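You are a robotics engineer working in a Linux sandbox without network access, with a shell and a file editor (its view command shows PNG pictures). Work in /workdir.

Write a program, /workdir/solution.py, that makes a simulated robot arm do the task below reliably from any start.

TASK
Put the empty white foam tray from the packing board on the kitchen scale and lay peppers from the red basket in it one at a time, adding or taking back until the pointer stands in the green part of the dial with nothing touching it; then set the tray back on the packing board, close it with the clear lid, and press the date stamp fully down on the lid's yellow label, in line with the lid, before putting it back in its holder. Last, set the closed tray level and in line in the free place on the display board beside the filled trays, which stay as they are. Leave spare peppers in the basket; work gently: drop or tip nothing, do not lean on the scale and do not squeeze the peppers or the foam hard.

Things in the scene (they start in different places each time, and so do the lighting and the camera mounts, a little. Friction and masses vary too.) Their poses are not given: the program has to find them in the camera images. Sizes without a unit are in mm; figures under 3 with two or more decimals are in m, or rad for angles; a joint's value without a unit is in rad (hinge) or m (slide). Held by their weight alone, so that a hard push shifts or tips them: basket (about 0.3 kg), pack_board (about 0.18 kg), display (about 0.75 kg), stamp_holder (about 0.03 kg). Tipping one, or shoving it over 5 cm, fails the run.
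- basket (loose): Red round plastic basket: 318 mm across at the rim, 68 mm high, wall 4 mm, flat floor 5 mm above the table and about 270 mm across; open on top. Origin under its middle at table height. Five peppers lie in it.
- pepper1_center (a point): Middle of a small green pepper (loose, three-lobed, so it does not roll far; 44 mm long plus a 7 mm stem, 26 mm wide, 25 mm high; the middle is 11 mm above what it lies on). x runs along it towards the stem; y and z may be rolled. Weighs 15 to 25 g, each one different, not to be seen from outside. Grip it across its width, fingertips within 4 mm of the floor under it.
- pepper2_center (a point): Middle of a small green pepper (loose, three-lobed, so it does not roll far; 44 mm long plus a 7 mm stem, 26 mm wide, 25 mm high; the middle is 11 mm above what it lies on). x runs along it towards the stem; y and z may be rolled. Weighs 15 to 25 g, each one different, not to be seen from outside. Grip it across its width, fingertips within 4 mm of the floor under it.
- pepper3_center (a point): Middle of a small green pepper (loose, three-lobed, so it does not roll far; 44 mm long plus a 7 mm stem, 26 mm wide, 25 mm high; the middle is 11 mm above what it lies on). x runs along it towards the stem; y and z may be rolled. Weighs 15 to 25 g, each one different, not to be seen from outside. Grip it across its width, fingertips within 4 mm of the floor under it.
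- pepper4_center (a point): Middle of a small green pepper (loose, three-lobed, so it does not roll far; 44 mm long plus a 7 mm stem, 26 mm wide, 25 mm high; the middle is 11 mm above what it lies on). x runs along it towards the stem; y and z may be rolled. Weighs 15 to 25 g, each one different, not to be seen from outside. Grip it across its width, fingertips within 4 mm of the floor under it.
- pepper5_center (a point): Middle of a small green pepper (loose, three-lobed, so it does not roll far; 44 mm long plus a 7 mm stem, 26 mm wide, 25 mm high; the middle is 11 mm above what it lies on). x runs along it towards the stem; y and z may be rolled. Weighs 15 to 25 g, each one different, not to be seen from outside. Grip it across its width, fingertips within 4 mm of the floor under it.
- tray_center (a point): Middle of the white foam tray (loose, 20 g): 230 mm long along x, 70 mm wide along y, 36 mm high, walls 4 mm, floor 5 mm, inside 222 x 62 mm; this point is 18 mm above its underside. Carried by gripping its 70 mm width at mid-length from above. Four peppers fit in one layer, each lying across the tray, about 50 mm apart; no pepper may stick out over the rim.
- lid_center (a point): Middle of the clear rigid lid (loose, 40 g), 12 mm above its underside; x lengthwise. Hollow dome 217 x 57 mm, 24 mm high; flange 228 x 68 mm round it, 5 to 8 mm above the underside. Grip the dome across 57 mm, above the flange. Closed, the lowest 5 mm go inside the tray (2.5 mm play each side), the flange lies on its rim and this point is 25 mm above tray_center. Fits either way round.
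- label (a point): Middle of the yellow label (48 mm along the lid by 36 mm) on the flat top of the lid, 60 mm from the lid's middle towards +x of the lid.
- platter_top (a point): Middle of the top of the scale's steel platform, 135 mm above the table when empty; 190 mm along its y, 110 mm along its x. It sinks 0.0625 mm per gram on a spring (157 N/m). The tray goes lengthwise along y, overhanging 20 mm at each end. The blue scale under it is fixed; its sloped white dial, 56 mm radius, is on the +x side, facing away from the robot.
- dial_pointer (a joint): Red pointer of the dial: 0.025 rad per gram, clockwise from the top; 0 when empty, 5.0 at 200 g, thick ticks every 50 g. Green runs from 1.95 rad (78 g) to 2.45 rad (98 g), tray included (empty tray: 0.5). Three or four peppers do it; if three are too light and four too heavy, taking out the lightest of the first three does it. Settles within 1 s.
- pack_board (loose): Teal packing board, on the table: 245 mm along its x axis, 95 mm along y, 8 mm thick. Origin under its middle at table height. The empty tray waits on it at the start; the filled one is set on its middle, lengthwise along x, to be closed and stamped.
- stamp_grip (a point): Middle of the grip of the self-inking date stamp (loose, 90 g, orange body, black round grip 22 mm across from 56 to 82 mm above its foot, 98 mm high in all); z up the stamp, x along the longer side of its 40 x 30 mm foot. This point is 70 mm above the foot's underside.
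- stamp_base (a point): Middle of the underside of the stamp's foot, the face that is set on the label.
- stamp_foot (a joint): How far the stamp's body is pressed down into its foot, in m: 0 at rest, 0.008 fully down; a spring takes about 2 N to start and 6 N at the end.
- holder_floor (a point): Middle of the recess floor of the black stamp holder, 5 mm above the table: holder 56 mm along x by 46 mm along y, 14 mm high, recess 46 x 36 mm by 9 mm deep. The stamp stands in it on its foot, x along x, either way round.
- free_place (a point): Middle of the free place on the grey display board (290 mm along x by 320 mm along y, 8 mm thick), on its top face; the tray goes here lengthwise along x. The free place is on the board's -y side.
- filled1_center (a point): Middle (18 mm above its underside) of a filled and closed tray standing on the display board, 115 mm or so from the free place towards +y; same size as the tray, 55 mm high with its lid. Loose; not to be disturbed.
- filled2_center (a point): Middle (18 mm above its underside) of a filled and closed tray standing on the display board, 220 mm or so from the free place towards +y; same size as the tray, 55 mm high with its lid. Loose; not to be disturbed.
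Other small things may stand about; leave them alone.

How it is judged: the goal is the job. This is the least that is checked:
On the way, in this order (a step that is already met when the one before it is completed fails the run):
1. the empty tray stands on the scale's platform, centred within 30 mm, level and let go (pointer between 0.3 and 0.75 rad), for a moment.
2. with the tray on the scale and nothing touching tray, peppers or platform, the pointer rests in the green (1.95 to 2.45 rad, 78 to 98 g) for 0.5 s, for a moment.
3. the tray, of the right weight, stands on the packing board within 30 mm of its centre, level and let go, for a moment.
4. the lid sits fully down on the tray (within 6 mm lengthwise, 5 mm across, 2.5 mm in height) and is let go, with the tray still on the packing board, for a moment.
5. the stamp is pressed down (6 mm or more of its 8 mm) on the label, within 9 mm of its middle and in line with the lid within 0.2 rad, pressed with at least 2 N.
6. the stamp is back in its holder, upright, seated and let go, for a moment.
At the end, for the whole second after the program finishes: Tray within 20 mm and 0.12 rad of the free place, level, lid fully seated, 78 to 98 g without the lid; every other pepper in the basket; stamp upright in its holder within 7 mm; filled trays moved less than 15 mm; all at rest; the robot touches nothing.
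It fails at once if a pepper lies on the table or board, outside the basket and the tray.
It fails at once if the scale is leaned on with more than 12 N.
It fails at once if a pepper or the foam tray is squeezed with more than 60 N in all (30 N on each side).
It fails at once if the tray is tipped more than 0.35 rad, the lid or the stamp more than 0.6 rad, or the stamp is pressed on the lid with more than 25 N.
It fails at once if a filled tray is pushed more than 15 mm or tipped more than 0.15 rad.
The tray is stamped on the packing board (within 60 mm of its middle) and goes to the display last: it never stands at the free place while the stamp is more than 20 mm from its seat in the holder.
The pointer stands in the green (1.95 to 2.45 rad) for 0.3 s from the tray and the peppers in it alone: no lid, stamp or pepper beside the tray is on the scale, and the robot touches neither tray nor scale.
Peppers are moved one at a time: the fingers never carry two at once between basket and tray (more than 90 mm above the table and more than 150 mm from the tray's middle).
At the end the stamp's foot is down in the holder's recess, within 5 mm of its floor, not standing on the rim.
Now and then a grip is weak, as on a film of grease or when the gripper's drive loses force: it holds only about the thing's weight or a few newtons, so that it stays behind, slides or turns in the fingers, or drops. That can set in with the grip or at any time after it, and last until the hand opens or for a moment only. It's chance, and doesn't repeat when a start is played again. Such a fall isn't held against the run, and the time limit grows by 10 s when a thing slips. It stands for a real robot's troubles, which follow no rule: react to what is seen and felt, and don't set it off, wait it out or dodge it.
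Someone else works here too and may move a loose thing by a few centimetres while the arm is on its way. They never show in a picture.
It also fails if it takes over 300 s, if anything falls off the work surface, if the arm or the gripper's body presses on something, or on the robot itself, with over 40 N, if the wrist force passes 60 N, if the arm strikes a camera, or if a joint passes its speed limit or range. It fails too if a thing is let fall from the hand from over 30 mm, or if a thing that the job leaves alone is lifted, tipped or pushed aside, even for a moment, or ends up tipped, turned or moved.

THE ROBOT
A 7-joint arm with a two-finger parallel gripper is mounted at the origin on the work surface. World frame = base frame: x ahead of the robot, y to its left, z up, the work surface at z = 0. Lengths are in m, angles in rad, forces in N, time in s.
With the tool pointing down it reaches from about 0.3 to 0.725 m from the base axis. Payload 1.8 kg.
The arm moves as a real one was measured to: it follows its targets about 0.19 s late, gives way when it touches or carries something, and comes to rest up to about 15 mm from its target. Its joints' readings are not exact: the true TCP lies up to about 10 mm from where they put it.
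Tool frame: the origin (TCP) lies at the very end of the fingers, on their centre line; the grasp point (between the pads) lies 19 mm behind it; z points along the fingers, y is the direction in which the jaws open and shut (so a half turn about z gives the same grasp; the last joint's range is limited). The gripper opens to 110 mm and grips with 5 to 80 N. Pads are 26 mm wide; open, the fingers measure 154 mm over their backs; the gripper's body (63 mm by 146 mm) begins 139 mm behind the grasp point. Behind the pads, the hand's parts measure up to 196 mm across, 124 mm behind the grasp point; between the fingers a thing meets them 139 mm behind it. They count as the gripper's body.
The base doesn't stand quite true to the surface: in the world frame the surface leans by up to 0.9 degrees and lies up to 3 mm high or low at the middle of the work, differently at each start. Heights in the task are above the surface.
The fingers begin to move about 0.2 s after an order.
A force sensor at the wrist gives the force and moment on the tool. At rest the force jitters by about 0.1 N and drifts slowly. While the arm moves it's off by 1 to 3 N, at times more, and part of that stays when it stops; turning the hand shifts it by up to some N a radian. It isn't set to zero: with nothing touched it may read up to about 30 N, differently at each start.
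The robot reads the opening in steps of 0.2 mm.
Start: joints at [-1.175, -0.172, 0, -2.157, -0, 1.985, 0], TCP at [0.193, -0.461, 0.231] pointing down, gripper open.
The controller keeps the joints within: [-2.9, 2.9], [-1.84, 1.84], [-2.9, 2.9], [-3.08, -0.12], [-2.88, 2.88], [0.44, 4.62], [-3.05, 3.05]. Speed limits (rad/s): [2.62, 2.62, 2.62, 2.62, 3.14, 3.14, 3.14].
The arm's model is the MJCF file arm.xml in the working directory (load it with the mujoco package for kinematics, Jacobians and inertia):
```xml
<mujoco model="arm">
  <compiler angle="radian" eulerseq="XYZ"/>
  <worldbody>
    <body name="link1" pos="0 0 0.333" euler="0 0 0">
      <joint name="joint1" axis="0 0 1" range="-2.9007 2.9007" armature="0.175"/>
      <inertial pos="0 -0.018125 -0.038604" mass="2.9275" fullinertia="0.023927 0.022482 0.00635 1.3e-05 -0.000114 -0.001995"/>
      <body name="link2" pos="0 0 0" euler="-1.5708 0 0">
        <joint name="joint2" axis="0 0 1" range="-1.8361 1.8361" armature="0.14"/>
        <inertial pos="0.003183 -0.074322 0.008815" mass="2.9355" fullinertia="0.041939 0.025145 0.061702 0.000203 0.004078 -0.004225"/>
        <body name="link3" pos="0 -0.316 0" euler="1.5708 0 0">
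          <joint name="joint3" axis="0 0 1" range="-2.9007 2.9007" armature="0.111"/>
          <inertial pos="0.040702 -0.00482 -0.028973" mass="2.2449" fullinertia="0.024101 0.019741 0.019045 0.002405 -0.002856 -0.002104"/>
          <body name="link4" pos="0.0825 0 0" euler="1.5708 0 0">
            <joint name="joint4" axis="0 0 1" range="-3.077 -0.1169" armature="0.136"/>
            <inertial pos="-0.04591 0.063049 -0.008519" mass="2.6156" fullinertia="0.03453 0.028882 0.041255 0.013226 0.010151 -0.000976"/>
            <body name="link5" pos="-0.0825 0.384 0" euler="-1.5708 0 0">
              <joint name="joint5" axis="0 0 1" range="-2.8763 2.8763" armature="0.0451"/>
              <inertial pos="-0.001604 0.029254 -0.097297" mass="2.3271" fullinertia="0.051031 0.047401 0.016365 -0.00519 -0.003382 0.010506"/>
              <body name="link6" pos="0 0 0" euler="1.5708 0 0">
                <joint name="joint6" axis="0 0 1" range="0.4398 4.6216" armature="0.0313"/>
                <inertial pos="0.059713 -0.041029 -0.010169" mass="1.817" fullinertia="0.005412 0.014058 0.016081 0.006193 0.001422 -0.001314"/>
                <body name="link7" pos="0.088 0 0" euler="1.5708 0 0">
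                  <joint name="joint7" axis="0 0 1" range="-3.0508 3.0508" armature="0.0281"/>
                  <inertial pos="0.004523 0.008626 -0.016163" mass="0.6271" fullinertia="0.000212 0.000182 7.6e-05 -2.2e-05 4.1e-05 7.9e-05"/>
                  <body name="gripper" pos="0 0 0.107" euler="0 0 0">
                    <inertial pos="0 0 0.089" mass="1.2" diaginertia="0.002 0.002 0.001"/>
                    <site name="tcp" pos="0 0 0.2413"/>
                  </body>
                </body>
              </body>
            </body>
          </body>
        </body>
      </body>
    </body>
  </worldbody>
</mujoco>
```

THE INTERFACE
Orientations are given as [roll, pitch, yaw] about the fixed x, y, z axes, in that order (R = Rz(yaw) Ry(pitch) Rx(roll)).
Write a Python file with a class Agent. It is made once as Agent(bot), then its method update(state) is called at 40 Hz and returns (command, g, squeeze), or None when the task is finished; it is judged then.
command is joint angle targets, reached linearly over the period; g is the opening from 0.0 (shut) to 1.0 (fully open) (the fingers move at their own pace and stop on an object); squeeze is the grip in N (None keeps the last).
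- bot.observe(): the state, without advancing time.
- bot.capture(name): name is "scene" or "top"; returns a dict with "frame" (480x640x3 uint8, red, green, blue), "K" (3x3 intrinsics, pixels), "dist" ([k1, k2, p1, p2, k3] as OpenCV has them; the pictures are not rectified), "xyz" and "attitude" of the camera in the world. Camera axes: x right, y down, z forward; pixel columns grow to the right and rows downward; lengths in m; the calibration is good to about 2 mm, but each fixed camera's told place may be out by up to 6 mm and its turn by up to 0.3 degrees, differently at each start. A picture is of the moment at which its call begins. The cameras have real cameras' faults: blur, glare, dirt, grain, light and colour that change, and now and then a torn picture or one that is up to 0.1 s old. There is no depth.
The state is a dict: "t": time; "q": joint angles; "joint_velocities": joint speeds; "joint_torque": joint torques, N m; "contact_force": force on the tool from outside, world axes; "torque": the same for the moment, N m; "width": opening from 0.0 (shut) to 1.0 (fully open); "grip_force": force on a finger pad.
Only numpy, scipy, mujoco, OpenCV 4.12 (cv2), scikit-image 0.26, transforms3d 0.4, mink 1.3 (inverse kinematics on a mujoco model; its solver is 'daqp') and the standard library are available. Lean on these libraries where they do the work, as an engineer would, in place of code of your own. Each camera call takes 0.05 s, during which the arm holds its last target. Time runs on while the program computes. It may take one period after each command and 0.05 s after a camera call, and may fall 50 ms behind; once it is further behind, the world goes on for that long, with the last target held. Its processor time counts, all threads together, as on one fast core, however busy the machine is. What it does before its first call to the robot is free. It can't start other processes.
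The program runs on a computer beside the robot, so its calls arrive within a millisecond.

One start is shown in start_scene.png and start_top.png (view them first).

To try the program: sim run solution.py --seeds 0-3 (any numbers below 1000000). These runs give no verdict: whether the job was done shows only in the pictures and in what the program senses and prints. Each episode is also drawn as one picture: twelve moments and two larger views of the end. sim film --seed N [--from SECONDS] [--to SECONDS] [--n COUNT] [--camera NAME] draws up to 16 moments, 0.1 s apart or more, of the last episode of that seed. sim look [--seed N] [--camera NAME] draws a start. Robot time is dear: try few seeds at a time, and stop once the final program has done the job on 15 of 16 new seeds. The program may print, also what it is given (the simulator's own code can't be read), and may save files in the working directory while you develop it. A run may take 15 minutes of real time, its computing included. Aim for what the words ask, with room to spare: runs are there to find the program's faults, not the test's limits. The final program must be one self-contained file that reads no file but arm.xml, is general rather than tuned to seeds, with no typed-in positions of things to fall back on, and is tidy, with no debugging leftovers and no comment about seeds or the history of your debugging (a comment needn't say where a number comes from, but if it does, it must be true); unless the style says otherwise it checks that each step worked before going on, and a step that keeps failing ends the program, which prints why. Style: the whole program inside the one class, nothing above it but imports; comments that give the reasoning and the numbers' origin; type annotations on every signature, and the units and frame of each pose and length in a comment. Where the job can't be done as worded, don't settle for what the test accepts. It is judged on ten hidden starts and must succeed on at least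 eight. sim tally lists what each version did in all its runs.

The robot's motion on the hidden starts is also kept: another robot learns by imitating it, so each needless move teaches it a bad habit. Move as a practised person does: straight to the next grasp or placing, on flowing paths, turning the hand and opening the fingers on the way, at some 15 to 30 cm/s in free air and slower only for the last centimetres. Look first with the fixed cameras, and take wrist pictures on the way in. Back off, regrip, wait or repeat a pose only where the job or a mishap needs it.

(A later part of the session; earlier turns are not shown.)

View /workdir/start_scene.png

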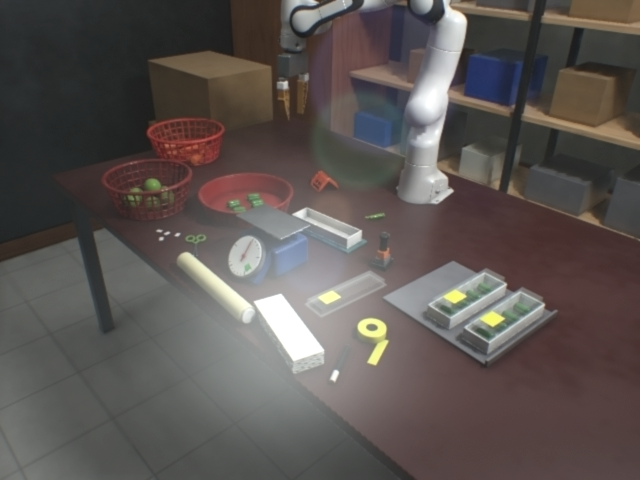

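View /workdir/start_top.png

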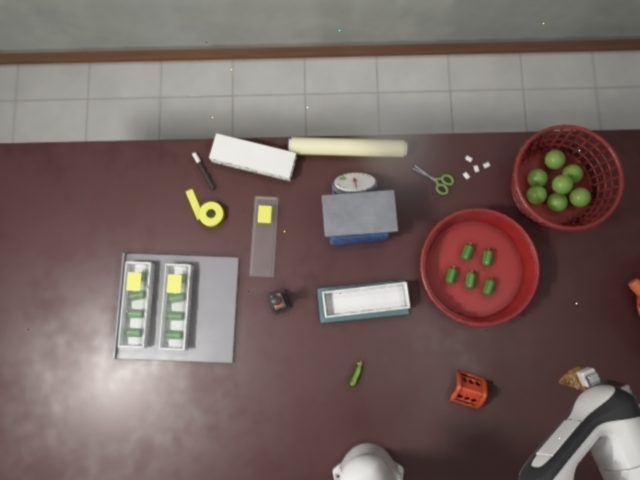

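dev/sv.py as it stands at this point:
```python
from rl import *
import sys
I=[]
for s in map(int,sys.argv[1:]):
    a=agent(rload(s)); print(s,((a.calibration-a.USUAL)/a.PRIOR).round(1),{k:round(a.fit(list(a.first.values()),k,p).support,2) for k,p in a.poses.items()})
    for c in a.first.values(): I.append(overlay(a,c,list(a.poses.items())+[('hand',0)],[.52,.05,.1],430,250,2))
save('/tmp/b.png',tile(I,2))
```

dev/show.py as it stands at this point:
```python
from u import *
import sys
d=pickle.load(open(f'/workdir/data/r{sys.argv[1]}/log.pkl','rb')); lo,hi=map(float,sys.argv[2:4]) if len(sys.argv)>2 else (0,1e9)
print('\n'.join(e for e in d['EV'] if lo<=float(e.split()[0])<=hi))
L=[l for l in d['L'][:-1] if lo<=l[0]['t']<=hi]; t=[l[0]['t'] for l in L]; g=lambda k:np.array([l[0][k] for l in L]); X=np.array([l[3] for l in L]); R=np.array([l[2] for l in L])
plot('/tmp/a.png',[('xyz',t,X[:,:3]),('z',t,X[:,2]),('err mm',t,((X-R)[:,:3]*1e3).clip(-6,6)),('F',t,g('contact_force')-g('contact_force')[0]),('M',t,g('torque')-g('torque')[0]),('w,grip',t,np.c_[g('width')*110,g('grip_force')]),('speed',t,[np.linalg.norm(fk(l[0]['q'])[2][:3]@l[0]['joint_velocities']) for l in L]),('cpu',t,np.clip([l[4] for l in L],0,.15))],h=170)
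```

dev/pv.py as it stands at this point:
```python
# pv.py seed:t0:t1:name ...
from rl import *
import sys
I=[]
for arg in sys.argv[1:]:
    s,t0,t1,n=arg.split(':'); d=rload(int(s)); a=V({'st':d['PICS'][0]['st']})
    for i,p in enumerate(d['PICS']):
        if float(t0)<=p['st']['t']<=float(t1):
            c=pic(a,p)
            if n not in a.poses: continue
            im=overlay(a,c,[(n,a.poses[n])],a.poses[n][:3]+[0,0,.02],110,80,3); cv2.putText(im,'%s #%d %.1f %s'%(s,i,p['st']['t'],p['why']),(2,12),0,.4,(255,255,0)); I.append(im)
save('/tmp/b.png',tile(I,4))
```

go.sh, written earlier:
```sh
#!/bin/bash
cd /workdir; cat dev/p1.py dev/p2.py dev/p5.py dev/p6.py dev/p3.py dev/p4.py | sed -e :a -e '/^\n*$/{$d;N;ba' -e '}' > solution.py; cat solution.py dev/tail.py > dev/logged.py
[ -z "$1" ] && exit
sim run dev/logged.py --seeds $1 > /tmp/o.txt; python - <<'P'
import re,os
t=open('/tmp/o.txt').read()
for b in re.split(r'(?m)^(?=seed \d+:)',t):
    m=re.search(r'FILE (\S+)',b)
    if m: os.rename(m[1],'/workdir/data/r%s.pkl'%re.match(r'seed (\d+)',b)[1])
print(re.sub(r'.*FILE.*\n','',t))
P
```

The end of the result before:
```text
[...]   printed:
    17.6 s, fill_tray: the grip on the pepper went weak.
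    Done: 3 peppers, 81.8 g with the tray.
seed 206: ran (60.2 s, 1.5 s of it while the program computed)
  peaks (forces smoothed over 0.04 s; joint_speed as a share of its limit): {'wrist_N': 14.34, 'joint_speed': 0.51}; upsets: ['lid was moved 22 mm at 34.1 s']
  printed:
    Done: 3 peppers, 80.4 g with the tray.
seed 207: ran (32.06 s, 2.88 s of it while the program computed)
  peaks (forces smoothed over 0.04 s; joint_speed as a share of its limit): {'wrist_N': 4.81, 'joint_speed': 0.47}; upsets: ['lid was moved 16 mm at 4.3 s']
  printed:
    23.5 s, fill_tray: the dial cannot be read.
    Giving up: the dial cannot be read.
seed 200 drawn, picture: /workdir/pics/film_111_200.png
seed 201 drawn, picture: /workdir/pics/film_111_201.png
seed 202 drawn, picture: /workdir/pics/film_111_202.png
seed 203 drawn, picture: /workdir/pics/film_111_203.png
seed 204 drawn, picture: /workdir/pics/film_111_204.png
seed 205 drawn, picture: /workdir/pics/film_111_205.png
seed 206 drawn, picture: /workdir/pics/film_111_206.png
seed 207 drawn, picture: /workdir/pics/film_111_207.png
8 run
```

```bash
cd /workdir/dev && export OMP_NUM_THREADS=1 && ./go.sh 203,207; python sv.py 203 207; cp /tmp/b.png /tmp/c.png; python show.py 207 | grep dial;  python show.py 203 | grep -v "True\|fit hand" | head -70; python pv.py 207:10:27:scale 203:11:13:tray 203:50:80:holder
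```

View /tmp/c.png

View /tmp/b.png

```text
unused {'CREEP', 'Grip'}
seed 203: ran (91.92 s, 4.8 s of it while the program computed)
  peaks (forces smoothed over 0.04 s; joint_speed as a share of its limit): {'wrist_N': 14.58, 'joint_speed': 0.56}; upsets: ['lid was moved 23 mm at 48.9 s']
  printed:
      # 4.4 not in place: tray
      # 12.2 not in place: tray
      # 12.2 not in place: tray
    12.2 s, fill_tray: the tray is not where it was left.
      # 49.2 not in place: lid
      # 49.6 not in place: lid
    49.6 s, close_tray: the lid is not where it was.
      # 52.3 not in place: lid
      # 58.1 not in place: tray
      # 63.8 not in place: tray
      # 68.6 not in place: holder
      # 68.9 not in place: holder
    68.9 s, put_stamp_away: the holder is not where it was.
      # 72.0 not in place: holder
      # 72.4 not in place: holder
    72.4 s, put_stamp_away: the holder is not where it was.
      # 75.4 not in place: holder
      # 75.8 not in place: holder
    75.8 s, put_stamp_away: the holder is not where it was.
      # 78.9 not in place: holder
      # 79.2 not in place: holder
    79.2 s, put_stamp_away: the holder is not where it was.
      # 82.3 not in place: holder
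      # 82.6 not in place: holder
    82.6 s, put_stamp_away: the holder is not where it was.
      # 85.8 not in place: holder
      # 86.1 not in place: holder
    86.1 s, put_stamp_away: the holder is not where it was.
    Giving up: put_stamp_away keeps failing: the holder is not where it was.
      # touch 3.1, board 1.5, tray 0.7, tray -0.4
seed 207: ran (33.55 s, 4.08 s of it while the program computed)
  peaks (forces smoothed over 0.04 s; joint_speed as a share of its limit): {'wrist_N': 4.79, 'joint_speed': 0.47}; upsets: ['lid was moved 16 mm at 4.2 s']
  printed:
    23.4 s, fill_tray: the dial cannot be read.
      # 26.5 not in place: lid
    Giving up: the dial cannot be read.
      # touch -0.8
seed 203 drawn, picture: /workdir/pics/film_113_203.png
seed 207 drawn, picture: /workdir/pics/film_113_207.png
2 run

203 [ 0.2 -0.8 -0.3 -0.9 -0.4 -0.8 -0.4  0.9  0.3  0.9  1.  -0.4 -0.1 -0.2  0.1  0.1 -1.1  0.5  0.3 -0.3 -1.5  0.3] {'display': np.float64(0.48), 'scale': np.float64(0.85), 'basket': np.float64(0.79), 'lid': np.float64(0.41), 'tray': np.float64(0.41), 'board': np.float64(0.52), 'stand': np.float64(0.54)}
207 [ 0.9 -0.5  0.2 -0.7  0.3 -0.6  0.1  0.1 -0.1  0.4 -1.   1.2  0.1 -0.2 -0.  -0.3  0.5  0.2 -1.  -0.3  1.9  0.5] {'display': np.float64(0.89), 'scale': np.float64(0.94), 'basket': np.float64(0.89), 'lid': np.float64(0.79), 'tray': np.float64(0.77), 'board': np.float64(0.84), 'stand': np.float64(0.51)}
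11.3 dial top [20.25  0.34]
11.3 dial scene [ 0. inf]
17.7 dial top [45.76  0.56]
17.7 dial scene [ 0. inf]
23.4 dial top [ 0. inf]
23.4 dial scene [ 0. inf]
23.4 dial top [ 0. inf]
23.4 dial scene [ 0. inf]
26.5 dial top [ 0. inf]
26.5 dial scene [ 0. inf]
26.5 dial top [ 0. inf]
26.5 dial scene [ 0. inf]
28.2 dial top [ 0. inf]
28.2 dial scene [ 0. inf]
28.2 dial top [ 0. inf]
28.2 dial scene [ 0. inf]
29.1 dial top [ 0. inf]
29.1 dial scene [ 0. inf]
29.1 dial top [ 0. inf]
29.1 dial scene [ 0. inf]
30.0 dial top [ 0. inf]
30.0 dial scene [ 0. inf]
30.0 dial top [ 0. inf]
30.0 dial scene [ 0. inf]
4.4 in_place tray False
4.8 fit tray top+scene [-0.58 -0.06 -0.   15.31] 0.37
4.8 fit tray top+scene [-0.13  0.02  0.    0.01] 0.35
6.3 GRIP tray 68.81 14.93 [ 2.76  0.   -7.13] -1.6
11.6 TOUCH 3.14
12.2 GRIP pepper 22.7 12.0 [-0.68  0.   -1.24] -0.15
12.2 dial top [20.48  0.32]
12.2 dial scene [20.06  0.13]
12.2 in_place tray False
12.2 in_place tray False
12.2 fit tray top+scene [  3.13 -11.31  -0.    38.97] 0.53
12.2 fit tray top+scene [ 0.04  0.2  -0.04  0.05] 0.31
15.1 fit display top+scene [ 0.15 -0.18  0.   -0.3 ] 0.78
15.1 fit display top+scene [ 0.03 -0.03 -0.01 -0.01] 0.79
15.1 fit basket top+scene [ 0.7  -0.86 -0.01  0.46] 0.74
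15.1 fit basket top+scene [ 0.12 -0.14  0.02  0.  ] 0.72
15.1 fit tray top+scene [ 0.23 -0.08 -0.01 -2.49] 0.5
15.1 fit tray top+scene [ 0.03 -0.02 -0.01 -0.  ] 0.5
15.1 fit board top+scene [-0.9   1.36  0.01 -4.49] 0.86
15.1 fit board top+scene [-0.17  0.2   0.01 -0.04] 0.84
15.1 fit stand top+scene [ 0.    0.54  0.03 40.51] 0.56
15.1 fit stand top+scene [-0.03  0.02  0.03  0.  ] 0.57
15.1 dial top [20.48  0.3 ]
15.1 dial scene [20.1   0.13]
15.1 fit tray top+scene [ 0.28 -0.08 -0.01 -3.45] 0.5
18.2 GRIP pepper 22.7 12.0 [ 0.08  0.   -1.53] -0.13
18.2 dial top [20.47  0.32]
18.2 dial scene [20.03  0.13]
18.2 fit tray top+scene [-0.01  0.13 -0.01 -1.23] 0.53
24.4 GRIP pepper 22.7 12.0 [ 0.18  0.   -1.74] -0.05
24.4 dial top [38.75  0.49]
24.4 dial scene [38.03  0.13]
24.4 fit tray top+scene [-0.01 -0.   -0.    0.15] 0.53
24.4 fit board top+scene [ 0.14  0.13  0.   -1.2 ] 0.62
24.4 fit board top+scene [ 0.03  0.02  0.   -0.01] 0.61
30.4 GRIP pepper 22.94 11.97 [ 0.12  0.   -1.9 ] -0.31
30.4 dial top [58.82  0.6 ]
30.4 dial scene [58.27  0.12]
30.4 fit tray top+scene [-0.32 -0.01  0.    5.52] 0.55
34.8 dial scene [78.05  0.18]
34.8 dial scene [78.05  0.18]
37.9 GRIP pepper 22.7 11.99 [ 0.15  0.   -1.85] -0.48
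37.9 dial top [75.79  0.65]
37.9 dial scene [78.17  0.17]
37.9 fit tray top+scene [-0.4  -0.15  0.01  5.92] 0.59
41.6 dial scene [93.26  0.21]
41.6 dial scene [93.26  0.21]
44.8 GRIP tray 68.81 15.0 [ 4.23  0.   -7.58] -1.36
47.1 TOUCH board 1.54
49.2 in_place lid False
49.6 in_place lid False
49.6 fit lid top+scene [-11.62  17.69   0.    22.35] 0.21
49.6 fit lid top+scene [-0.06  0.08 -0.02  0.01] 0.16
52.3 fit display top+scene [ 0.15 -0.04  0.   -0.02] 0.48
52.3 fit display top+scene [ 0.03 -0.01  0.01  0.  ] 0.48
52.3 fit basket top+scene [ 0.62 -0.59 -0.    0.15] 0.78
52.3 fit basket top+scene [ 0.11 -0.1   0.02  0.  ] 0.78
52.3 fit tray top+scene [ 1.   -1.29  0.01 -2.49] 0.59
52.3 fit tray top+scene [ 0.19 -0.19  0.08 -0.02] 0.58
52.3 in_place lid False
52.3 fit lid top+scene [-11.5   20.19   0.    -3.03] 0.53
52.3 fit lid top+scene [ -174.81  -258.23     0.   -1614.46] 0.36
52.3 fit lid top+scene [   47.67    21.63     0.   -3139.93] 0.24
52.3 fit lid top+scene [-38.08  19.42   0.01  -3.1 ] 0.25
52.3 fit lid top+scene [-20.2   14.39  44.    -3.45] 0.4
52.3 fit lid top+scene [-181.66 -262.92   44.   1510.84] 0.34
52.3 fit lid top+scene [-46.5   13.76  44.    -2.78] 0.27
52.3 fit lid top+scene [ -111.56    13.55    44.   -3176.07] 0.17
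52.3 fit lid top+scene [-11.5   20.19   0.01  -3.13] 0.53
52.3 fit lid top+scene [-11.63  20.18   0.01  -2.72] 0.53
```

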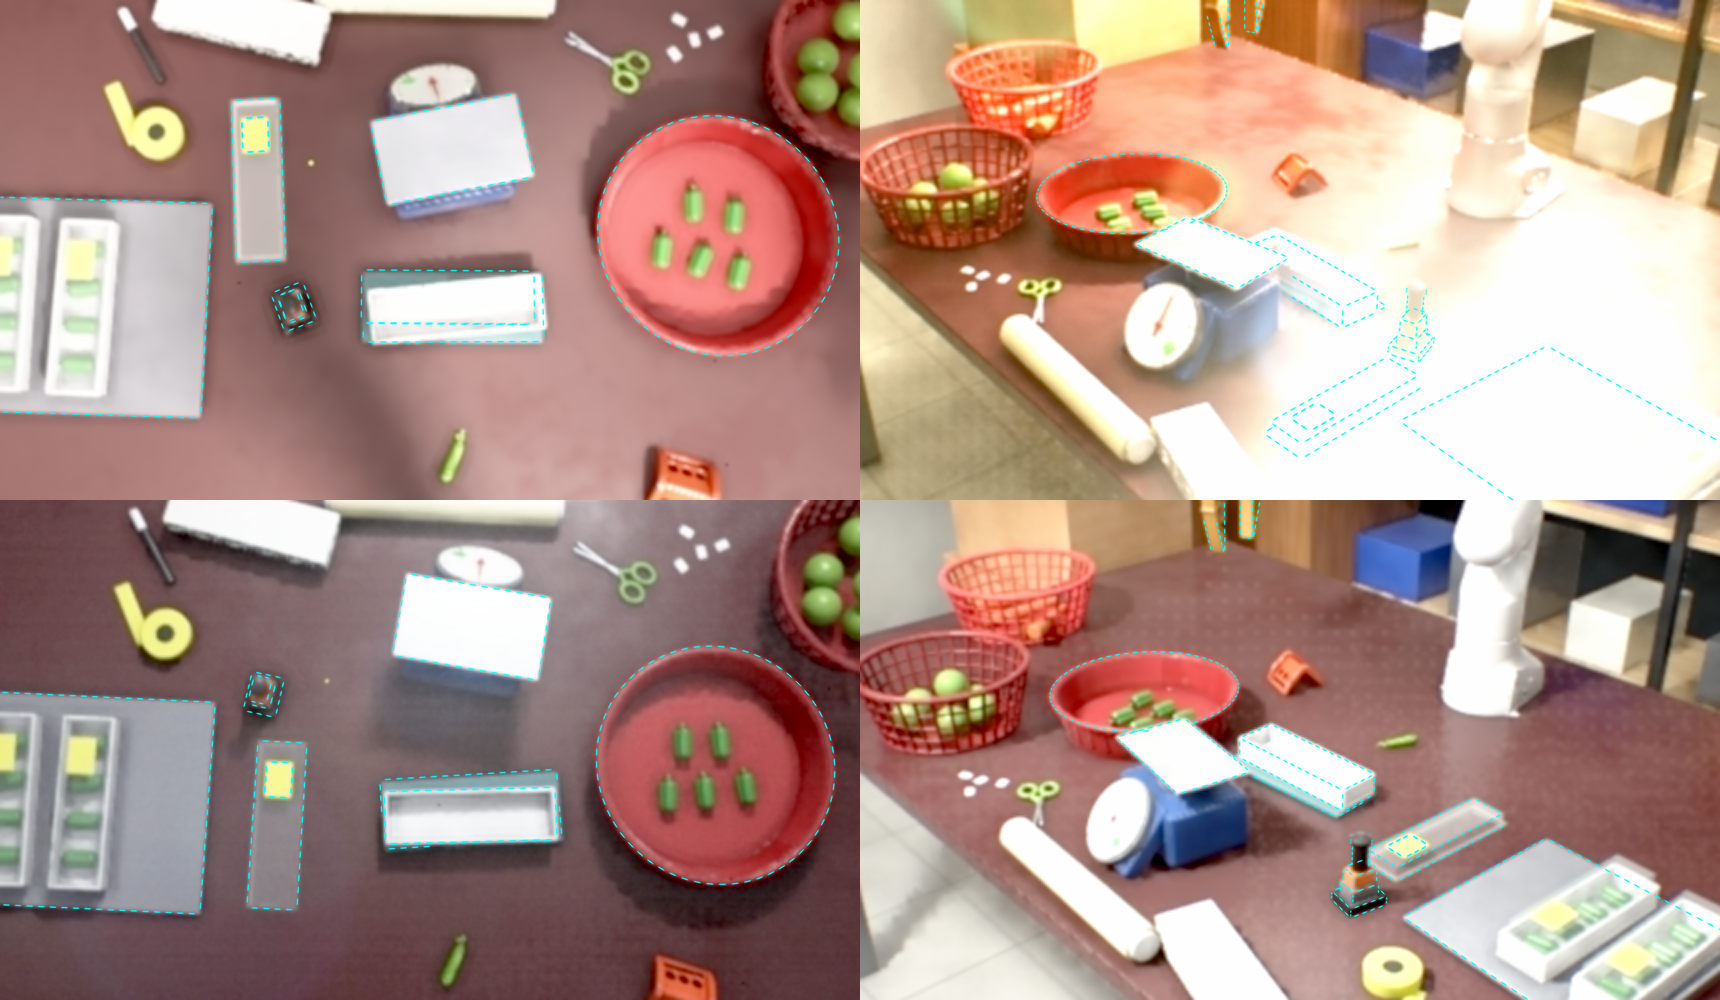

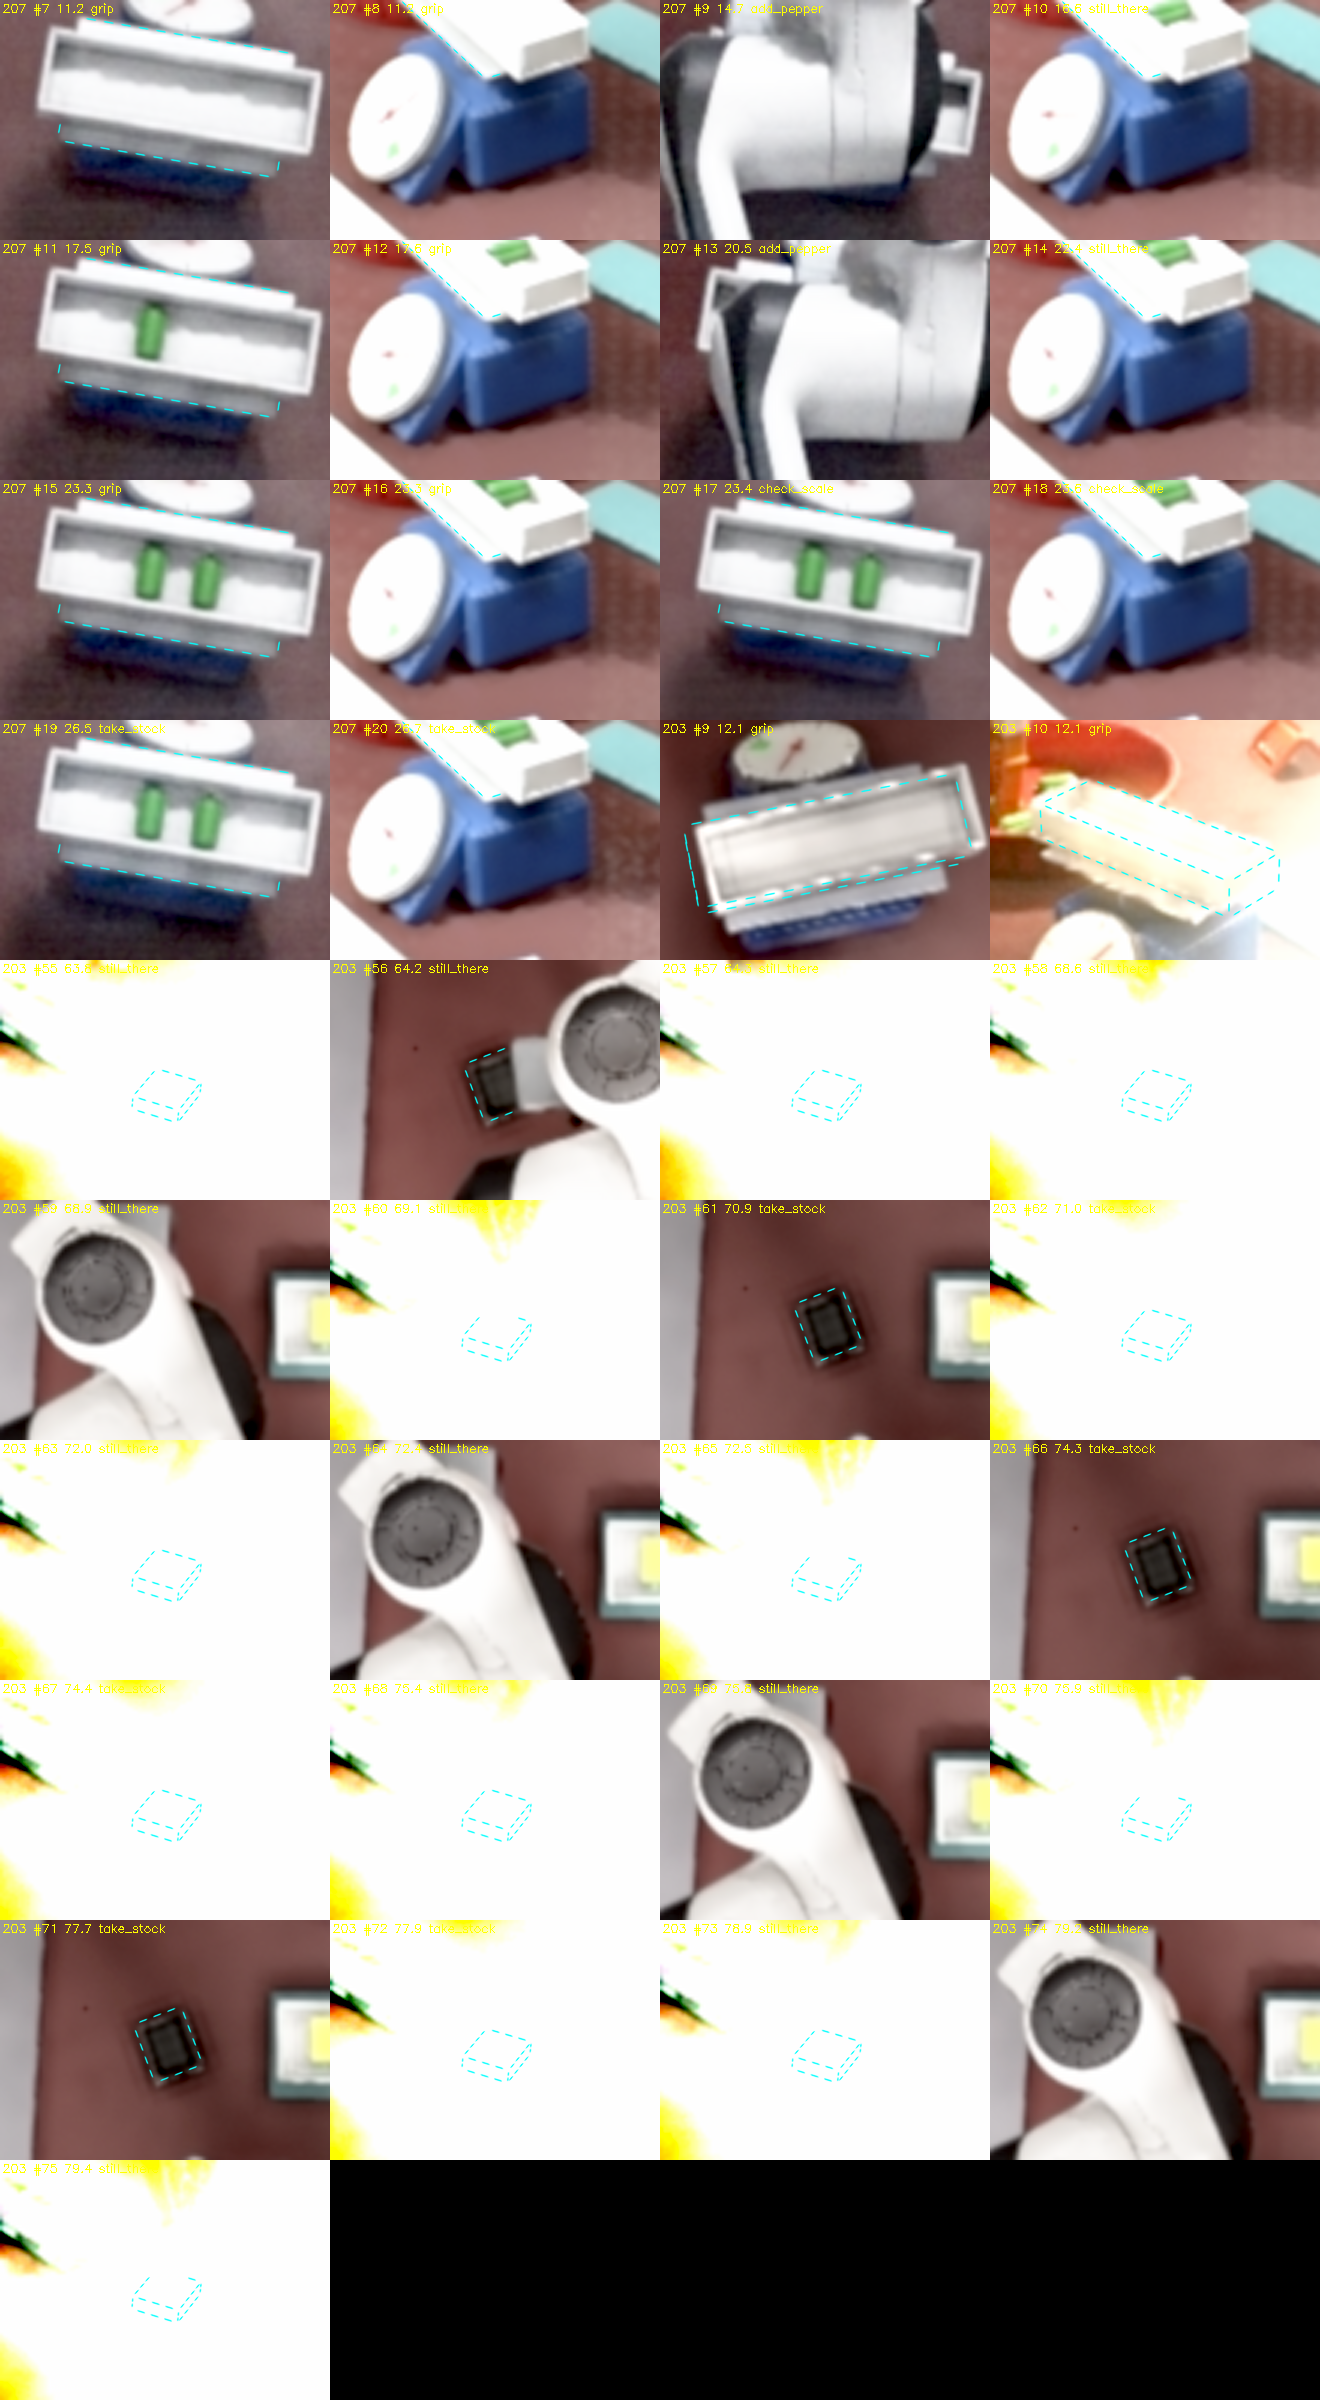

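```bash
cd /workdir/dev && cat p4.py
```

```bash
cd /workdir/dev && cat p5.py | head -420
```

```bash
cd /workdir/dev && cat p5.py | tail -n +421; cat rl.py go.sh ip.py
```

```text
    def faces(self, name: str) -> list[ndarray]:
        """Corners (m, own frame) of each face of a stacked shape, in the order to paint them."""
        faces = []
        for (_, _, bottom), (x, y, top) in self.shapes[name].solids:
            ring = [(x, y), (-x, y), (-x, -y), (x, -y)]
            faces += [np.array([(*a, bottom), (*b, bottom), (*b, top), (*a, top)])
                      for a, b in zip(ring, ring[1:] + ring[:1])]
            faces.append(np.c_[ring, [top] * 4])
        for radius, *ends in self.shapes[name].posts:
            faces.append(np.vstack([self.circle(radius, z, 12)[:, 0] for z in ends]))
        return faces

    def fit_faces(self, pictures: list[Picture], name: str, pose: ndarray, any_yaw: bool) -> Fit:
        """Fit the stamp or its holder, starting within a centimetre and, unless `any_yaw`, 0.3 rad.

        Their edges lie only a pixel or two apart, too close to measure singly. So the faces are
        painted, each in whatever colour suits best, and the painting is compared with the picture.
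        """
        faces = self.faces(name)
        corners, breaks = np.vstack(faces), np.cumsum([len(face) for face in faces])[:-1]
        views = []
        for picture in pictures:
            at = self.project(picture.camera, corners @ self.turn([0, 0, pose[3]]).T + pose[:3])
            low, high = at.min(0).astype(int) - 6, at.max(0).astype(int) + 8
            pixels = np.mgrid[low[0]:high[0], low[1]:high[1]].T
            eye, axes = self.camera_frame(picture.camera)
            rays = np.insert(pixels.reshape(-1, 2), 2, 1, 1) @ np.linalg.inv(self.cameras[picture.camera][2]).T
            seen = ~self.hidden(picture, eye + rays @ axes.T * ((pose[:3] - eye) @ axes[:, 2]), name)
            if seen.mean() > 0.4:
                colours = self.sample(picture.pixels, pixels).reshape(-1, 3)[seen]
                colours = self.hues(colours) + 0.1 * colours  # mostly hue, or a shadow would pass for a face
                ramps = (pixels - (low + high) / 2).reshape(-1, 2)[seen]
                rim = (abs(ramps) > (high - low) / 2 - 4).any(1)  # the ground shows how glare slopes
                slopes = self.regress([*ramps[rim].T, np.ones(rim.sum())], colours[rim])[1][:2]
                colours -= ramps @ slopes
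                views.append((picture, low, high - low, seen, colours))

        def misfit(step: ndarray) -> float:
            """Misfit of the pose moved by `step` (x, y in m, yaw in rad)."""
            points = corners @ self.turn([0, 0, pose[3] + step[2]]).T + pose[:3] + [*step[:2], 0]
            total = 0.0
            for picture, low, size, seen, colours in views:
                canvas, count = np.zeros(4 * size[::-1], np.uint8), 0  # four times as fine
                at = (self.project(picture.camera, points) - low) * 4 + 1.5
                for face in np.split((at * 16).astype(np.int32), breaks):
                    if len(face) > 4 or cv2.contourArea(face, True) < 0:  # it faces the camera
                        count += 1
                        cv2.fillConvexPoly(canvas, cv2.convexHull(face), count, shift=4)
                cover = np.eye(count + 1, dtype=np.float32)[canvas]
                cover = cv2.resize(cover, size, interpolation=cv2.INTER_AREA)
                cover = cv2.GaussianBlur(cover, (5, 5), self.BLUR).reshape(len(seen), -1)[seen]
                # Each colour is drawn towards its face's mean, lest a sliver take a wild one.
                sums = cover.T @ colours
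                palette = np.linalg.solve(cover.T @ cover + np.eye(count + 1),
                                          sums + sums / (cover.sum(0)[:, None] + 1e-6))
                errors = ((colours - cover @ palette) ** 2).sum(1)
                total += np.log(np.sqrt(errors + 2).mean())
            return total

        def descend(start: ndarray) -> ndarray:
            """The step (x, y in m, yaw in rad) of least misfit near `start`."""
            simplex = start + np.vstack([np.zeros(3), np.diag([0.003, 0.003, 0.15])])
            return minimize(misfit, start, method="Nelder-Mead", options={"initial_simplex": simplex, "maxfev": 35}).x

        best = min(self.grid(np.zeros(3), (2, 2), 0.005).reshape(-1, 3), key=misfit)
        if any_yaw:  # length and width differ little, so the best yaw is also tried a quarter turn round
            best = min(best + np.outer(np.arange(-4, 4), [0, 0, np.pi / 8]), key=misfit)
            best = min(descend(best), descend(best + [0, 0, np.pi / 2]), key=misfit)
        pose = pose + np.insert(descend(best), 2, 0)
        return self.Fit(pose, self.fit(pictures, name, pose, freedom=self.EXACT).support)

    # ------------------------------------------------------------------ peppers and dial

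    @staticmethod
    def hues(pixels: ndarray) -> ndarray:
        """Colours brought to about the same brightness, in which shadows hardly show."""
        return pixels * 300 / (pixels.sum(-1, keepdims=True) + 30)

    @staticmethod
    def greenness(pixels: ndarray) -> ndarray:
        """How far green exceeds both other colours, as a share of the brightness (-1 to 1)."""
        green, other = pixels[..., 1], np.maximum(pixels[..., 0], pixels[..., 2])
        return (green - other) / (green + other + 10)

    def find_peppers(self, picture: Picture, around: ndarray, span: Any) -> list[ndarray]:
        """Poses of the peppers at the height of `around` and within `span` (m along x, y) of it.

        The yaw points towards the stem.
        """
        step = 0.002  # m
        counts = np.ceil(np.broadcast_to(span, 2) / step).astype(int) + 16
        points = self.grid(around + [0, 0, 0.013, 0], counts, step)  # halfway up a pepper
        colours = self.sample(picture.pixels, self.project(picture.camera, points))
        green = cv2.GaussianBlur(self.greenness(colours), (0, 0), 1.0)
        eligible = cv2.blur(green, (5, 5)) > 0.02
        # Measured against the surroundings, so that red, white and steel grounds all serve.
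        relief = cv2.morphologyEx(green, cv2.MORPH_TOPHAT, np.ones((27, 27)))
        patch, yaws = self.grid(np.zeros(3), (16, 16), step), np.arange(0, np.pi, np.pi / 8)
        scores = np.array([cv2.matchTemplate(relief, self.pepper_cover(patch @ self.turn([0, 0, yaw]))
                                             .astype(np.float32), cv2.TM_CCOEFF_NORMED) for yaw in yaws])
        inner = np.s_[16:-16, 16:-16]
        scores *= eligible[inner]
        peppers = []
        while scores.max() > 0.5:
            index, i, j = np.unravel_index(scores.argmax(), scores.shape)
            window = np.s_[max(i - 4, 0):i + 37, max(j - 4, 0):j + 37]
            pose = np.r_[points[inner][i, j, :2], around[2], yaws[index]]
            local = np.abs((points[inner] - pose[:3]) @ self.turn([0, 0, pose[3]]))
            scores[:, (local[..., 0] < 0.034) & (local[..., 1] < 0.022)] = 0
            peppers.append(self.face_stem(picture, self.fit_pepper(points[window], relief[window], pose)))
        return peppers

    @staticmethod
    def pepper_cover(points: ndarray) -> ndarray:
        """How far (0 to 1) a pepper covers points (m, own frame) in a picture from above."""
        # A rectangle of 44 x 26 mm, its corners rounded by 9 mm, blurred as the camera does.
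        beyond = np.maximum(abs(points[..., :2]) - [0.013, 0.004], 0)
        return expit((0.009 - np.linalg.norm(beyond, axis=-1)) / 0.0025)

    def face_stem(self, picture: Picture, pose: ndarray) -> ndarray:
        """A pepper's pose turned to point at its stem, which shows as a thin bright line.

        A stem in the pepper's own shadow does not show; the far end is then taken for it.
        """
        yaw = self.nearest(pose[3], 0)
        local = np.array([[(end * x, y + side, 0.011) for side in (-0.006, 0, 0.006)]
                          for end in (1, -1) for y in (-0.002, 0, 0.002) for x in (0.025, 0.027, 0.029)])
        at = self.project(picture.camera, local @ self.turn([0, 0, yaw]).T + pose[:3])
        brightness = self.sample(picture.pixels, at, cv2.INTER_CUBIC).sum(2)
        far, near = (brightness @ [-1, 2, -1]).reshape(2, 3, 3).mean(2).max(1) / brightness.mean()
        return np.r_[pose[:3], yaw + np.pi * (near > max(far, 0) + 0.1)]

    def fit_pepper(self, points: ndarray, relief: ndarray, pose: ndarray) -> ndarray:
        """Refine a pepper's pose on the greenness `relief` seen at `points` (m)."""
        local = (points - pose[:3]) @ self.turn([0, 0, pose[3]])
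        near = (abs(local[..., 0]) < 0.036) & (abs(local[..., 1]) < 0.020)
        local, relief = local[near], relief[near]

        def explain(step: ndarray) -> tuple[ndarray, ndarray]:
            """Residuals and the parts' strengths after a step (x, y in m, own frame; yaw in rad)."""
            cover = self.pepper_cover((local - [*step[:2], 0]) @ self.turn([0, 0, step[2]]))
            return self.regress([cover, np.ones(len(local))], relief)

        step, _, _ = self.optimise(explain, [0.003, 0.003, 0.2])
        return self.compose(pose, np.insert(step, 2, 0))

    @staticmethod
    def regress(parts: list[ndarray], values: ndarray) -> tuple[ndarray, ndarray]:
        """Residuals and weights of the mix of `parts` that comes nearest to `values`."""
        design = np.array(parts).T
        weights = np.linalg.lstsq(design, values, rcond=1e-6)[0]
        return values - design @ weights, weights

    @staticmethod
    def optimise(explain: Callable, scales: Any) -> tuple[ndarray, ndarray, ndarray]:
        """Minimise the residuals of `explain`; returns the unknowns, its weights and their spread."""

        def residuals(unknowns: ndarray) -> ndarray:
            """The residuals alone."""
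            return explain(unknowns)[0]

        best = least_squares(residuals, np.zeros(len(scales)), x_scale=scales, ftol=1e-3, max_nfev=8)
        variance = np.linalg.inv(best.jac.T @ best.jac + 1e-9 * np.eye(len(best.x))).diagonal()
        return best.x, explain(best.x)[1], np.sqrt(abs(variance)) * best.fun.std()

    def read_pointer(self, picture: Picture) -> tuple[float, float]:
        """The weight that the dial shows in one picture and its standard error (both g)."""
        scale = self.poses["scale"]
        axes = self.turn([0, 0, scale[3]])
        hub = scale[:3] + axes @ self.DIAL_HUB
        # The dial's up and right, as seen from in front of it.
        face = np.array([[-np.sin(self.DIAL_LEAN), 0, np.cos(self.DIAL_LEAN)], [0, 1, 0]]) @ axes.T
        if self.hidden(picture, hub + 0.04 * np.vstack([face, -face]), "scale").any():
            return 0.0, np.inf
        middle = self.project(picture.camera, hub)
        to_pixels = (self.project(picture.camera, hub + 0.001 * face) - middle) / 0.001
        pixels = np.mgrid[-22:23, -22:23].reshape(2, -1).T + np.rint(middle).astype(int)
        pixels = pixels[np.linalg.norm((pixels - middle) @ np.linalg.inv(to_pixels), axis=1) < 0.042]
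        offsets = pixels - middle  # the face inside its ring of ticks
        red, green, _ = picture.pixels[pixels[:, 1], pixels[:, 0]].T
        # The green field dims the picture too; its shape is taken from the first look.
        empty = self.first[picture.camera].pixels[pixels[:, 1], pixels[:, 0]]
        up, right = (offsets @ np.linalg.inv(to_pixels)).T
        sector = abs(np.arctan2(right, up) - np.mean(self.GREEN) * self.DIAL_GAIN) < 0.7
        sector &= np.hypot(up, right) > 0.016
        ground = [np.ones(len(up)), up, right, up * right, up ** 2, right ** 2,
                  *((empty - np.median(empty, 0))[:, :2].T * sector)]

        angles = np.arange(-0.3, 4.0, 0.05)
        spokes = np.c_[np.cos(angles), np.sin(angles)][:, None] * np.linspace(0.013, 0.034, 8)[:, None]
        colours = self.sample(picture.pixels, middle + spokes @ to_pixels)
        rough = angles[(0.5 * colours[..., 0] - colours[..., 1]).mean(1).argmax()]  # the reddest spoke

        def explain(unknowns: ndarray) -> tuple[ndarray, ndarray]:
            """Residuals and strengths for a turn of the pointer (rad) and a shift of the hub (pixels)."""
            way = np.array([np.cos(rough + unknowns[0]), np.sin(rough + unknowns[0])]) @ to_pixels
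            at = offsets - unknowns[1:]
            along = at @ way / (way @ way)  # m from the hub
            needle, tail = (np.exp(-0.5 * ((at - along.clip(*ends)[:, None] * way) ** 2).sum(1) / self.BLUR ** 2)
                            for ends in ((0, 0.05), (-0.010, 0)))
            boss = np.exp(-0.25 * (at ** 2).sum(1) / self.BLUR ** 2)
            return self.regress([needle, needle * (along - 0.02), tail, boss] + ground, green)

        unknowns, strengths, spread = self.optimise(explain, [0.1, 1, 1])
        if strengths[0] > -0.04 * np.median(green) or np.hypot(*unknowns[1:]) > 2:
            return 0.0, np.inf
        return (rough + unknowns[0]) / self.DIAL_GAIN, spread[0] / self.DIAL_GAIN

    # ------------------------------------------------------------------ finding things

    def taken(self, *names: str, margin: float = 0.0) -> list:
        """The areas that these things cover, grown by `margin` (m), as `outside` takes them."""
        return [(self.poses[name], *abs(self.shapes[name].edges[:, 0, :2]).max(0) + margin) for name in names]

    def find(self, pictures: list[Picture], name: str, heights: list[float],
             taken: list) -> Generator[None, None, ndarray]:
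        """Find a thing anywhere within reach, its underside at one of `heights` (m).

        The top picture, which comes first, proposes places, and all the pictures judge them.
        """
        radius = np.linalg.norm(self.shapes[name].edges[:, 0, :2], axis=1).max()
        period = {"basket": 0.01, "lid": 2 * np.pi}.get(name, np.pi)
        yaws = np.arange(-period / 2, period / 2, 0.005 / radius)  # the corners move 5 mm a step
        fits = []
        for height in heights:
            candidates = yield from self.search(pictures[:1], name, self.AREA + [0, 0, height, 0],
                                                self.AREA_SPAN, yaws, taken, True)
            fits += [self.fit(pictures, name, pose) for pose in candidates]
        if name == "lid":  # a tray has nearly the same outline, but no label
            fits = [fit for fit in fits if self.shows_label(pictures, fit.pose)] or fits
        # A pose slid along its long edges scores nearly as well, so the neighbourhood gets a finer search.
        rough = max(fits, key=attrgetter("support")).pose
        yaws = rough[3] + np.arange(-3, 4) * 0.002 / radius
        fits += [self.fit(pictures, name, pose) for pose in (yield from self.search(pictures, name, rough, 0.04, yaws))]
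        best = max(fits, key=attrgetter("support"))
        if best.support < self.FOUND:
            raise self.Mishap(f"the {name} cannot be found")
        return best.pose

    def find_stamp(self, pictures: list[Picture], name: str, around: ndarray, span: Any,
                   taken: Any = ()) -> Generator[None, None, Fit]:
        """Find the stamp within `span` (m along x, y) of the pose `around`.

        Colours propose places: it has an orange body, yet from above it is mostly black.
        Edges then judge them.
        """
        places = self.grid(around, (np.broadcast_to(span, 2) / 0.003).astype(int), 0.003)
        above = self.sample(pictures[0].pixels, self.project("top", places + [0, 0, 0.025]))
        merits = self.allowed(places, taken).astype(np.float32)
        for red in (above[..., 0], 255 * above[..., 0] / (above.sum(2) + 3)):  # darker than its ground, and greyer
            lack = np.log((cv2.medianBlur(red.astype(np.uint8), 41) + 3.0) / (red + 3))
            merits *= cv2.GaussianBlur(lack.clip(-0.1, 0.5), (0, 0), 6).clip(0) + 0.005
        for picture in pictures:
            body = self.project(picture.camera, places + [0, 0, 0.04])
            red, green, blue = cv2.split(self.sample(picture.pixels, body))
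            orange = cv2.GaussianBlur(np.minimum(red - green, 2 * (green - blue)) / (red + 20), (0, 0), 1)
            merits *= cv2.GaussianBlur(cv2.morphologyEx(orange, cv2.MORPH_TOPHAT, np.ones((15, 15))), (0, 0), 3) + 0.02
        fits = []
        for peak in self.peaks(merits, 4, 25):
            poses = yield from self.search(pictures, name, np.r_[places[peak], 0], 0.024, np.arange(0, np.pi, 0.2))
            for pose in poses:
                seen = self.fit(pictures, name, pose, freedom=(0.0015, 0.0015, 0.0001, 0.1))
                fits.append(self.Fit(seen.pose, seen.support * merits[peak] ** 0.2))
        return self.fit_faces(pictures, name, max(fits, key=attrgetter("support")).pose, True)

    def survey(self) -> Generator:
        """Find everything before moving, and reconcile the cameras and the table."""
        self.shapes, self.poses = self.make_shapes(), {}
        self.calibration, self.information = self.USUAL.copy(), np.diag(self.PRIOR ** -2.0)
        pictures = self.capture_both(4)
        self.first = {picture.camera: picture for picture in pictures}
        freedom = (0.01, 0.01, 0.0007, 0.2)  # lighting makes things look up to 1 mm high or low
        # In a picture of hue alone, the display is not mixed up with the white trays on it.
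        top, scene = pictures
        hues = replace(top, pixels=self.hues(top.pixels), grain=1.0)
        # The cameras may at first disagree by 8 pixels. Three large things together show how.
        agreement = 0
        for name, views in (("display", [hues, top]), ("scale", [top]), ("basket", [top])):
            pose = self.poses[name] = yield from self.find(views, name, [0], self.taken(*self.poses))
            _, middles, halves = self.visible_edges(scene, name, pose[:3], self.turn([0, 0, pose[3]]))
            shifts, scores = self.shift_scores(scene, name, middles, halves, 9)
            agreement = agreement + cv2.dilate(scores.reshape(19, 19), None).ravel()
        self.fit(pictures, "scale", self.poses["scale"], True, 2, freedom, shifts[agreement.argmax()])
        self.fit(pictures, "basket", self.poses["basket"], True, 3, freedom)
        self.orient(pictures)
        self.poses["display"] = self.fit(pictures, "display", self.poses["display"], True, 4, freedom).pose
        self.poses["display"][2] = 0
        for name, height in (("lid", 0), ("tray", self.BOARD_TOP)):
            self.poses[name] = yield from self.find(pictures, name, [height], self.taken(*self.poses))
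            self.fit(pictures, name, self.poses[name], True, 0, freedom)
        under = self.poses["tray"] * [1, 1, 0, 1]
        boards = yield from self.search(pictures, "board", under, 0.03, under[3] + np.arange(-0.3, 0.3, 0.04))
        self.poses["board"] = boards[0]
        self.fit(pictures, "board", boards[0], True, 0, freedom)
        self.fit(pictures[1:], "hand", np.zeros(4), True, 7, self.EXACT)
        for name, pose in self.poses.items():  # once more, under the final calibration
            self.poses[name] = self.fit(pictures, name, pose).pose
        taken = self.taken(*self.poses, margin=0.025) + [(self.poses["scale"], 0.17, 0.11)]  # the dial juts out
        stand = yield from self.find_stamp(pictures, "stand", self.AREA, self.AREA_SPAN, taken)
        if stand.support < 0.75 * self.FOUND:  # its black edges show poorly
            raise self.Mishap("the stamp cannot be found")
        self.poses["stand"], self.lid_home = stand.pose, self.poses["lid"].copy()
        self.look_in_basket(top)

    def orient(self, pictures: list[Picture]) -> None:
        """Settle which way round the scale and the display stand; their outlines do not tell.

        The dial faces away from the robot, and the display's free side has less to see on it.
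        """
        scale, display = self.poses["scale"], self.poses["display"]
        scale[3] = self.nearest(scale[3], np.arctan2(scale[1], scale[0]))
        side = self.grid(np.array(self.TRAY_PLACES["display"]), (30, 8), 0.004) @ self.turn([0, 0, display[3]]).T
        busy = [sum(self.sample(picture.pixels, self.project(picture.camera, display[:3] + points)).std((0, 1)).sum()
                    for picture in pictures) for points in (side, side * [-1, -1, 1])]
        display[3] += np.pi * (busy[0] > busy[1])
        shape = self.shapes["display"]  # a raised lip doubles its edge on the filled side: leave that out
        shape.edges = shape.edges[shape.edges[:, 0, 1] < 0.159]

    def in_place(self, name: str, pictures: list[Picture]) -> bool:
        """A quick check that a thing's edges fit best where it is noted to be.

        Glare may spoil one view, so a single picture that agrees is enough.
        """
        pose, verdicts = self.poses[name], []
        if name == "tray" and self.closed and self.shows_label(pictures, self.seated_lid()):
            return True  # the lid blurs the tray's own edges
        for picture in pictures:
            _, middles, halves = self.visible_edges(picture, name, pose[:3], self.turn([0, 0, pose[3]]))
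            if len(middles) >= 8:
                shifts, scores = self.shift_scores(picture, name, middles, halves, 14)
                near = np.linalg.norm(shifts, axis=1) <= (2 if picture.camera == "top" else 1.5)  # about 6 mm
                # Much of the lid's or the basket's outline still fits after a move: their test is keener.
                verdicts.append(scores[near].max() > (0.93 if name in ("lid", "basket") else 0.83) * scores.max())
        return any(verdicts) or not verdicts

    def relocate(self, name: str, pictures: list[Picture]) -> Generator:
        """Find a thing within 6 cm and 0.4 rad of its noted pose.

        That pose came from a clear view or from the jaws, so only a plainly better one replaces it.
        """
        noted = pose = self.poses[name]
        unmoved = self.in_place(name, pictures)
        if not unmoved:
            yaws = pose[3] + (np.zeros(1) if name == "basket" else np.arange(-0.4, 0.41, 0.05))
            pose = (yield from self.search(pictures, name, pose, 0.06, yaws))[0]
        small = name in ("stand", "stamp", "holder")
        seen = self.fit_faces(pictures, name, pose, False) if small else self.fit(pictures, name, pose)
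        before = self.fit(pictures, name, noted, freedom=self.EXACT)
        if not unmoved and max(seen.support, before.support) < self.FOUND * (0.5 if small else 1):
            raise self.Mishap(f"the {name} is not where it was")
        if name == "lid":  # with the top view blocked it seems a few mm off; the first pictures tell how far
            blocked = [replace(self.first[picture.camera], q=picture.q) for picture in pictures]
            clear = list(self.first.values())
            seen.pose += self.fit(clear, name, self.lid_home).pose - self.fit(blocked, name, self.lid_home).pose
        differs = self.apart(seen.pose, noted) > 0.004 or abs(seen.pose - noted)[3] > (0.15 if small else 0.03)
        if name == "board" or (differs and seen.support > before.support):  # the tray hid the board
            self.poses[name] = seen.pose

    def label_of(self, lid: ndarray) -> ndarray:
        """The label's pose on a lid at a pose, in the same frame."""
        return self.compose(lid, [self.LABEL_OFFSET, 0, self.LID_HEIGHT, 0])

    def shows_label(self, pictures: list[Picture], lid: ndarray) -> bool | None:
        """Whether the label shows where a lid at a pose has it; None if glare or the arm hides it."""
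        label, verdict = self.label_of(lid), None
        axes = self.turn([0, 0, lid[3]])
        local = self.grid(np.zeros(3), (12, 9), 0.003).reshape(-1, 3)
        inside, points = (abs(local[:, :2]) < [0.025, 0.019]).all(1), label[:3] + local @ axes.T
        for picture in pictures:
            seen = ~self.hidden(picture, points, "lid")
            red, green, blue = self.sample(picture.pixels, self.project(picture.camera, points[None]))[0].T
            if seen.mean() > 0.6:
                yellow = np.minimum(red, green) - blue
                if np.ptp(yellow[seen]) > 8 and np.corrcoef(yellow[seen], inside[seen])[0, 1] > 0.6:
                    return True
                if np.median(green[inside]) < 245:
                    verdict = False
        return verdict

    def in_full_view(self, picture: Picture, pepper: ndarray) -> bool:
        """Whether nothing hides any part of a pepper at a pose."""
        return not self.hidden(picture, pepper[:3] + self.circle(0.025, 0.013, 6)[:, 0], "pepper").any()

    def look_in_basket(self, top: Picture) -> None:
        """Update the spare peppers' poses; those that the arm hides keep their last."""
        floor = self.poses["basket"] + [0, 0, self.FLOOR, 0]
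        seen = [pose for pose in self.find_peppers(top, floor, 0.135)
                if self.apart(pose, floor) < 0.14 and self.in_full_view(top, pose)]
        self.spares = seen + [pose for pose in self.spares if not self.in_full_view(top, pose)
                              and all(self.apart(pose, other) > 0.02 for other in seen)]
```

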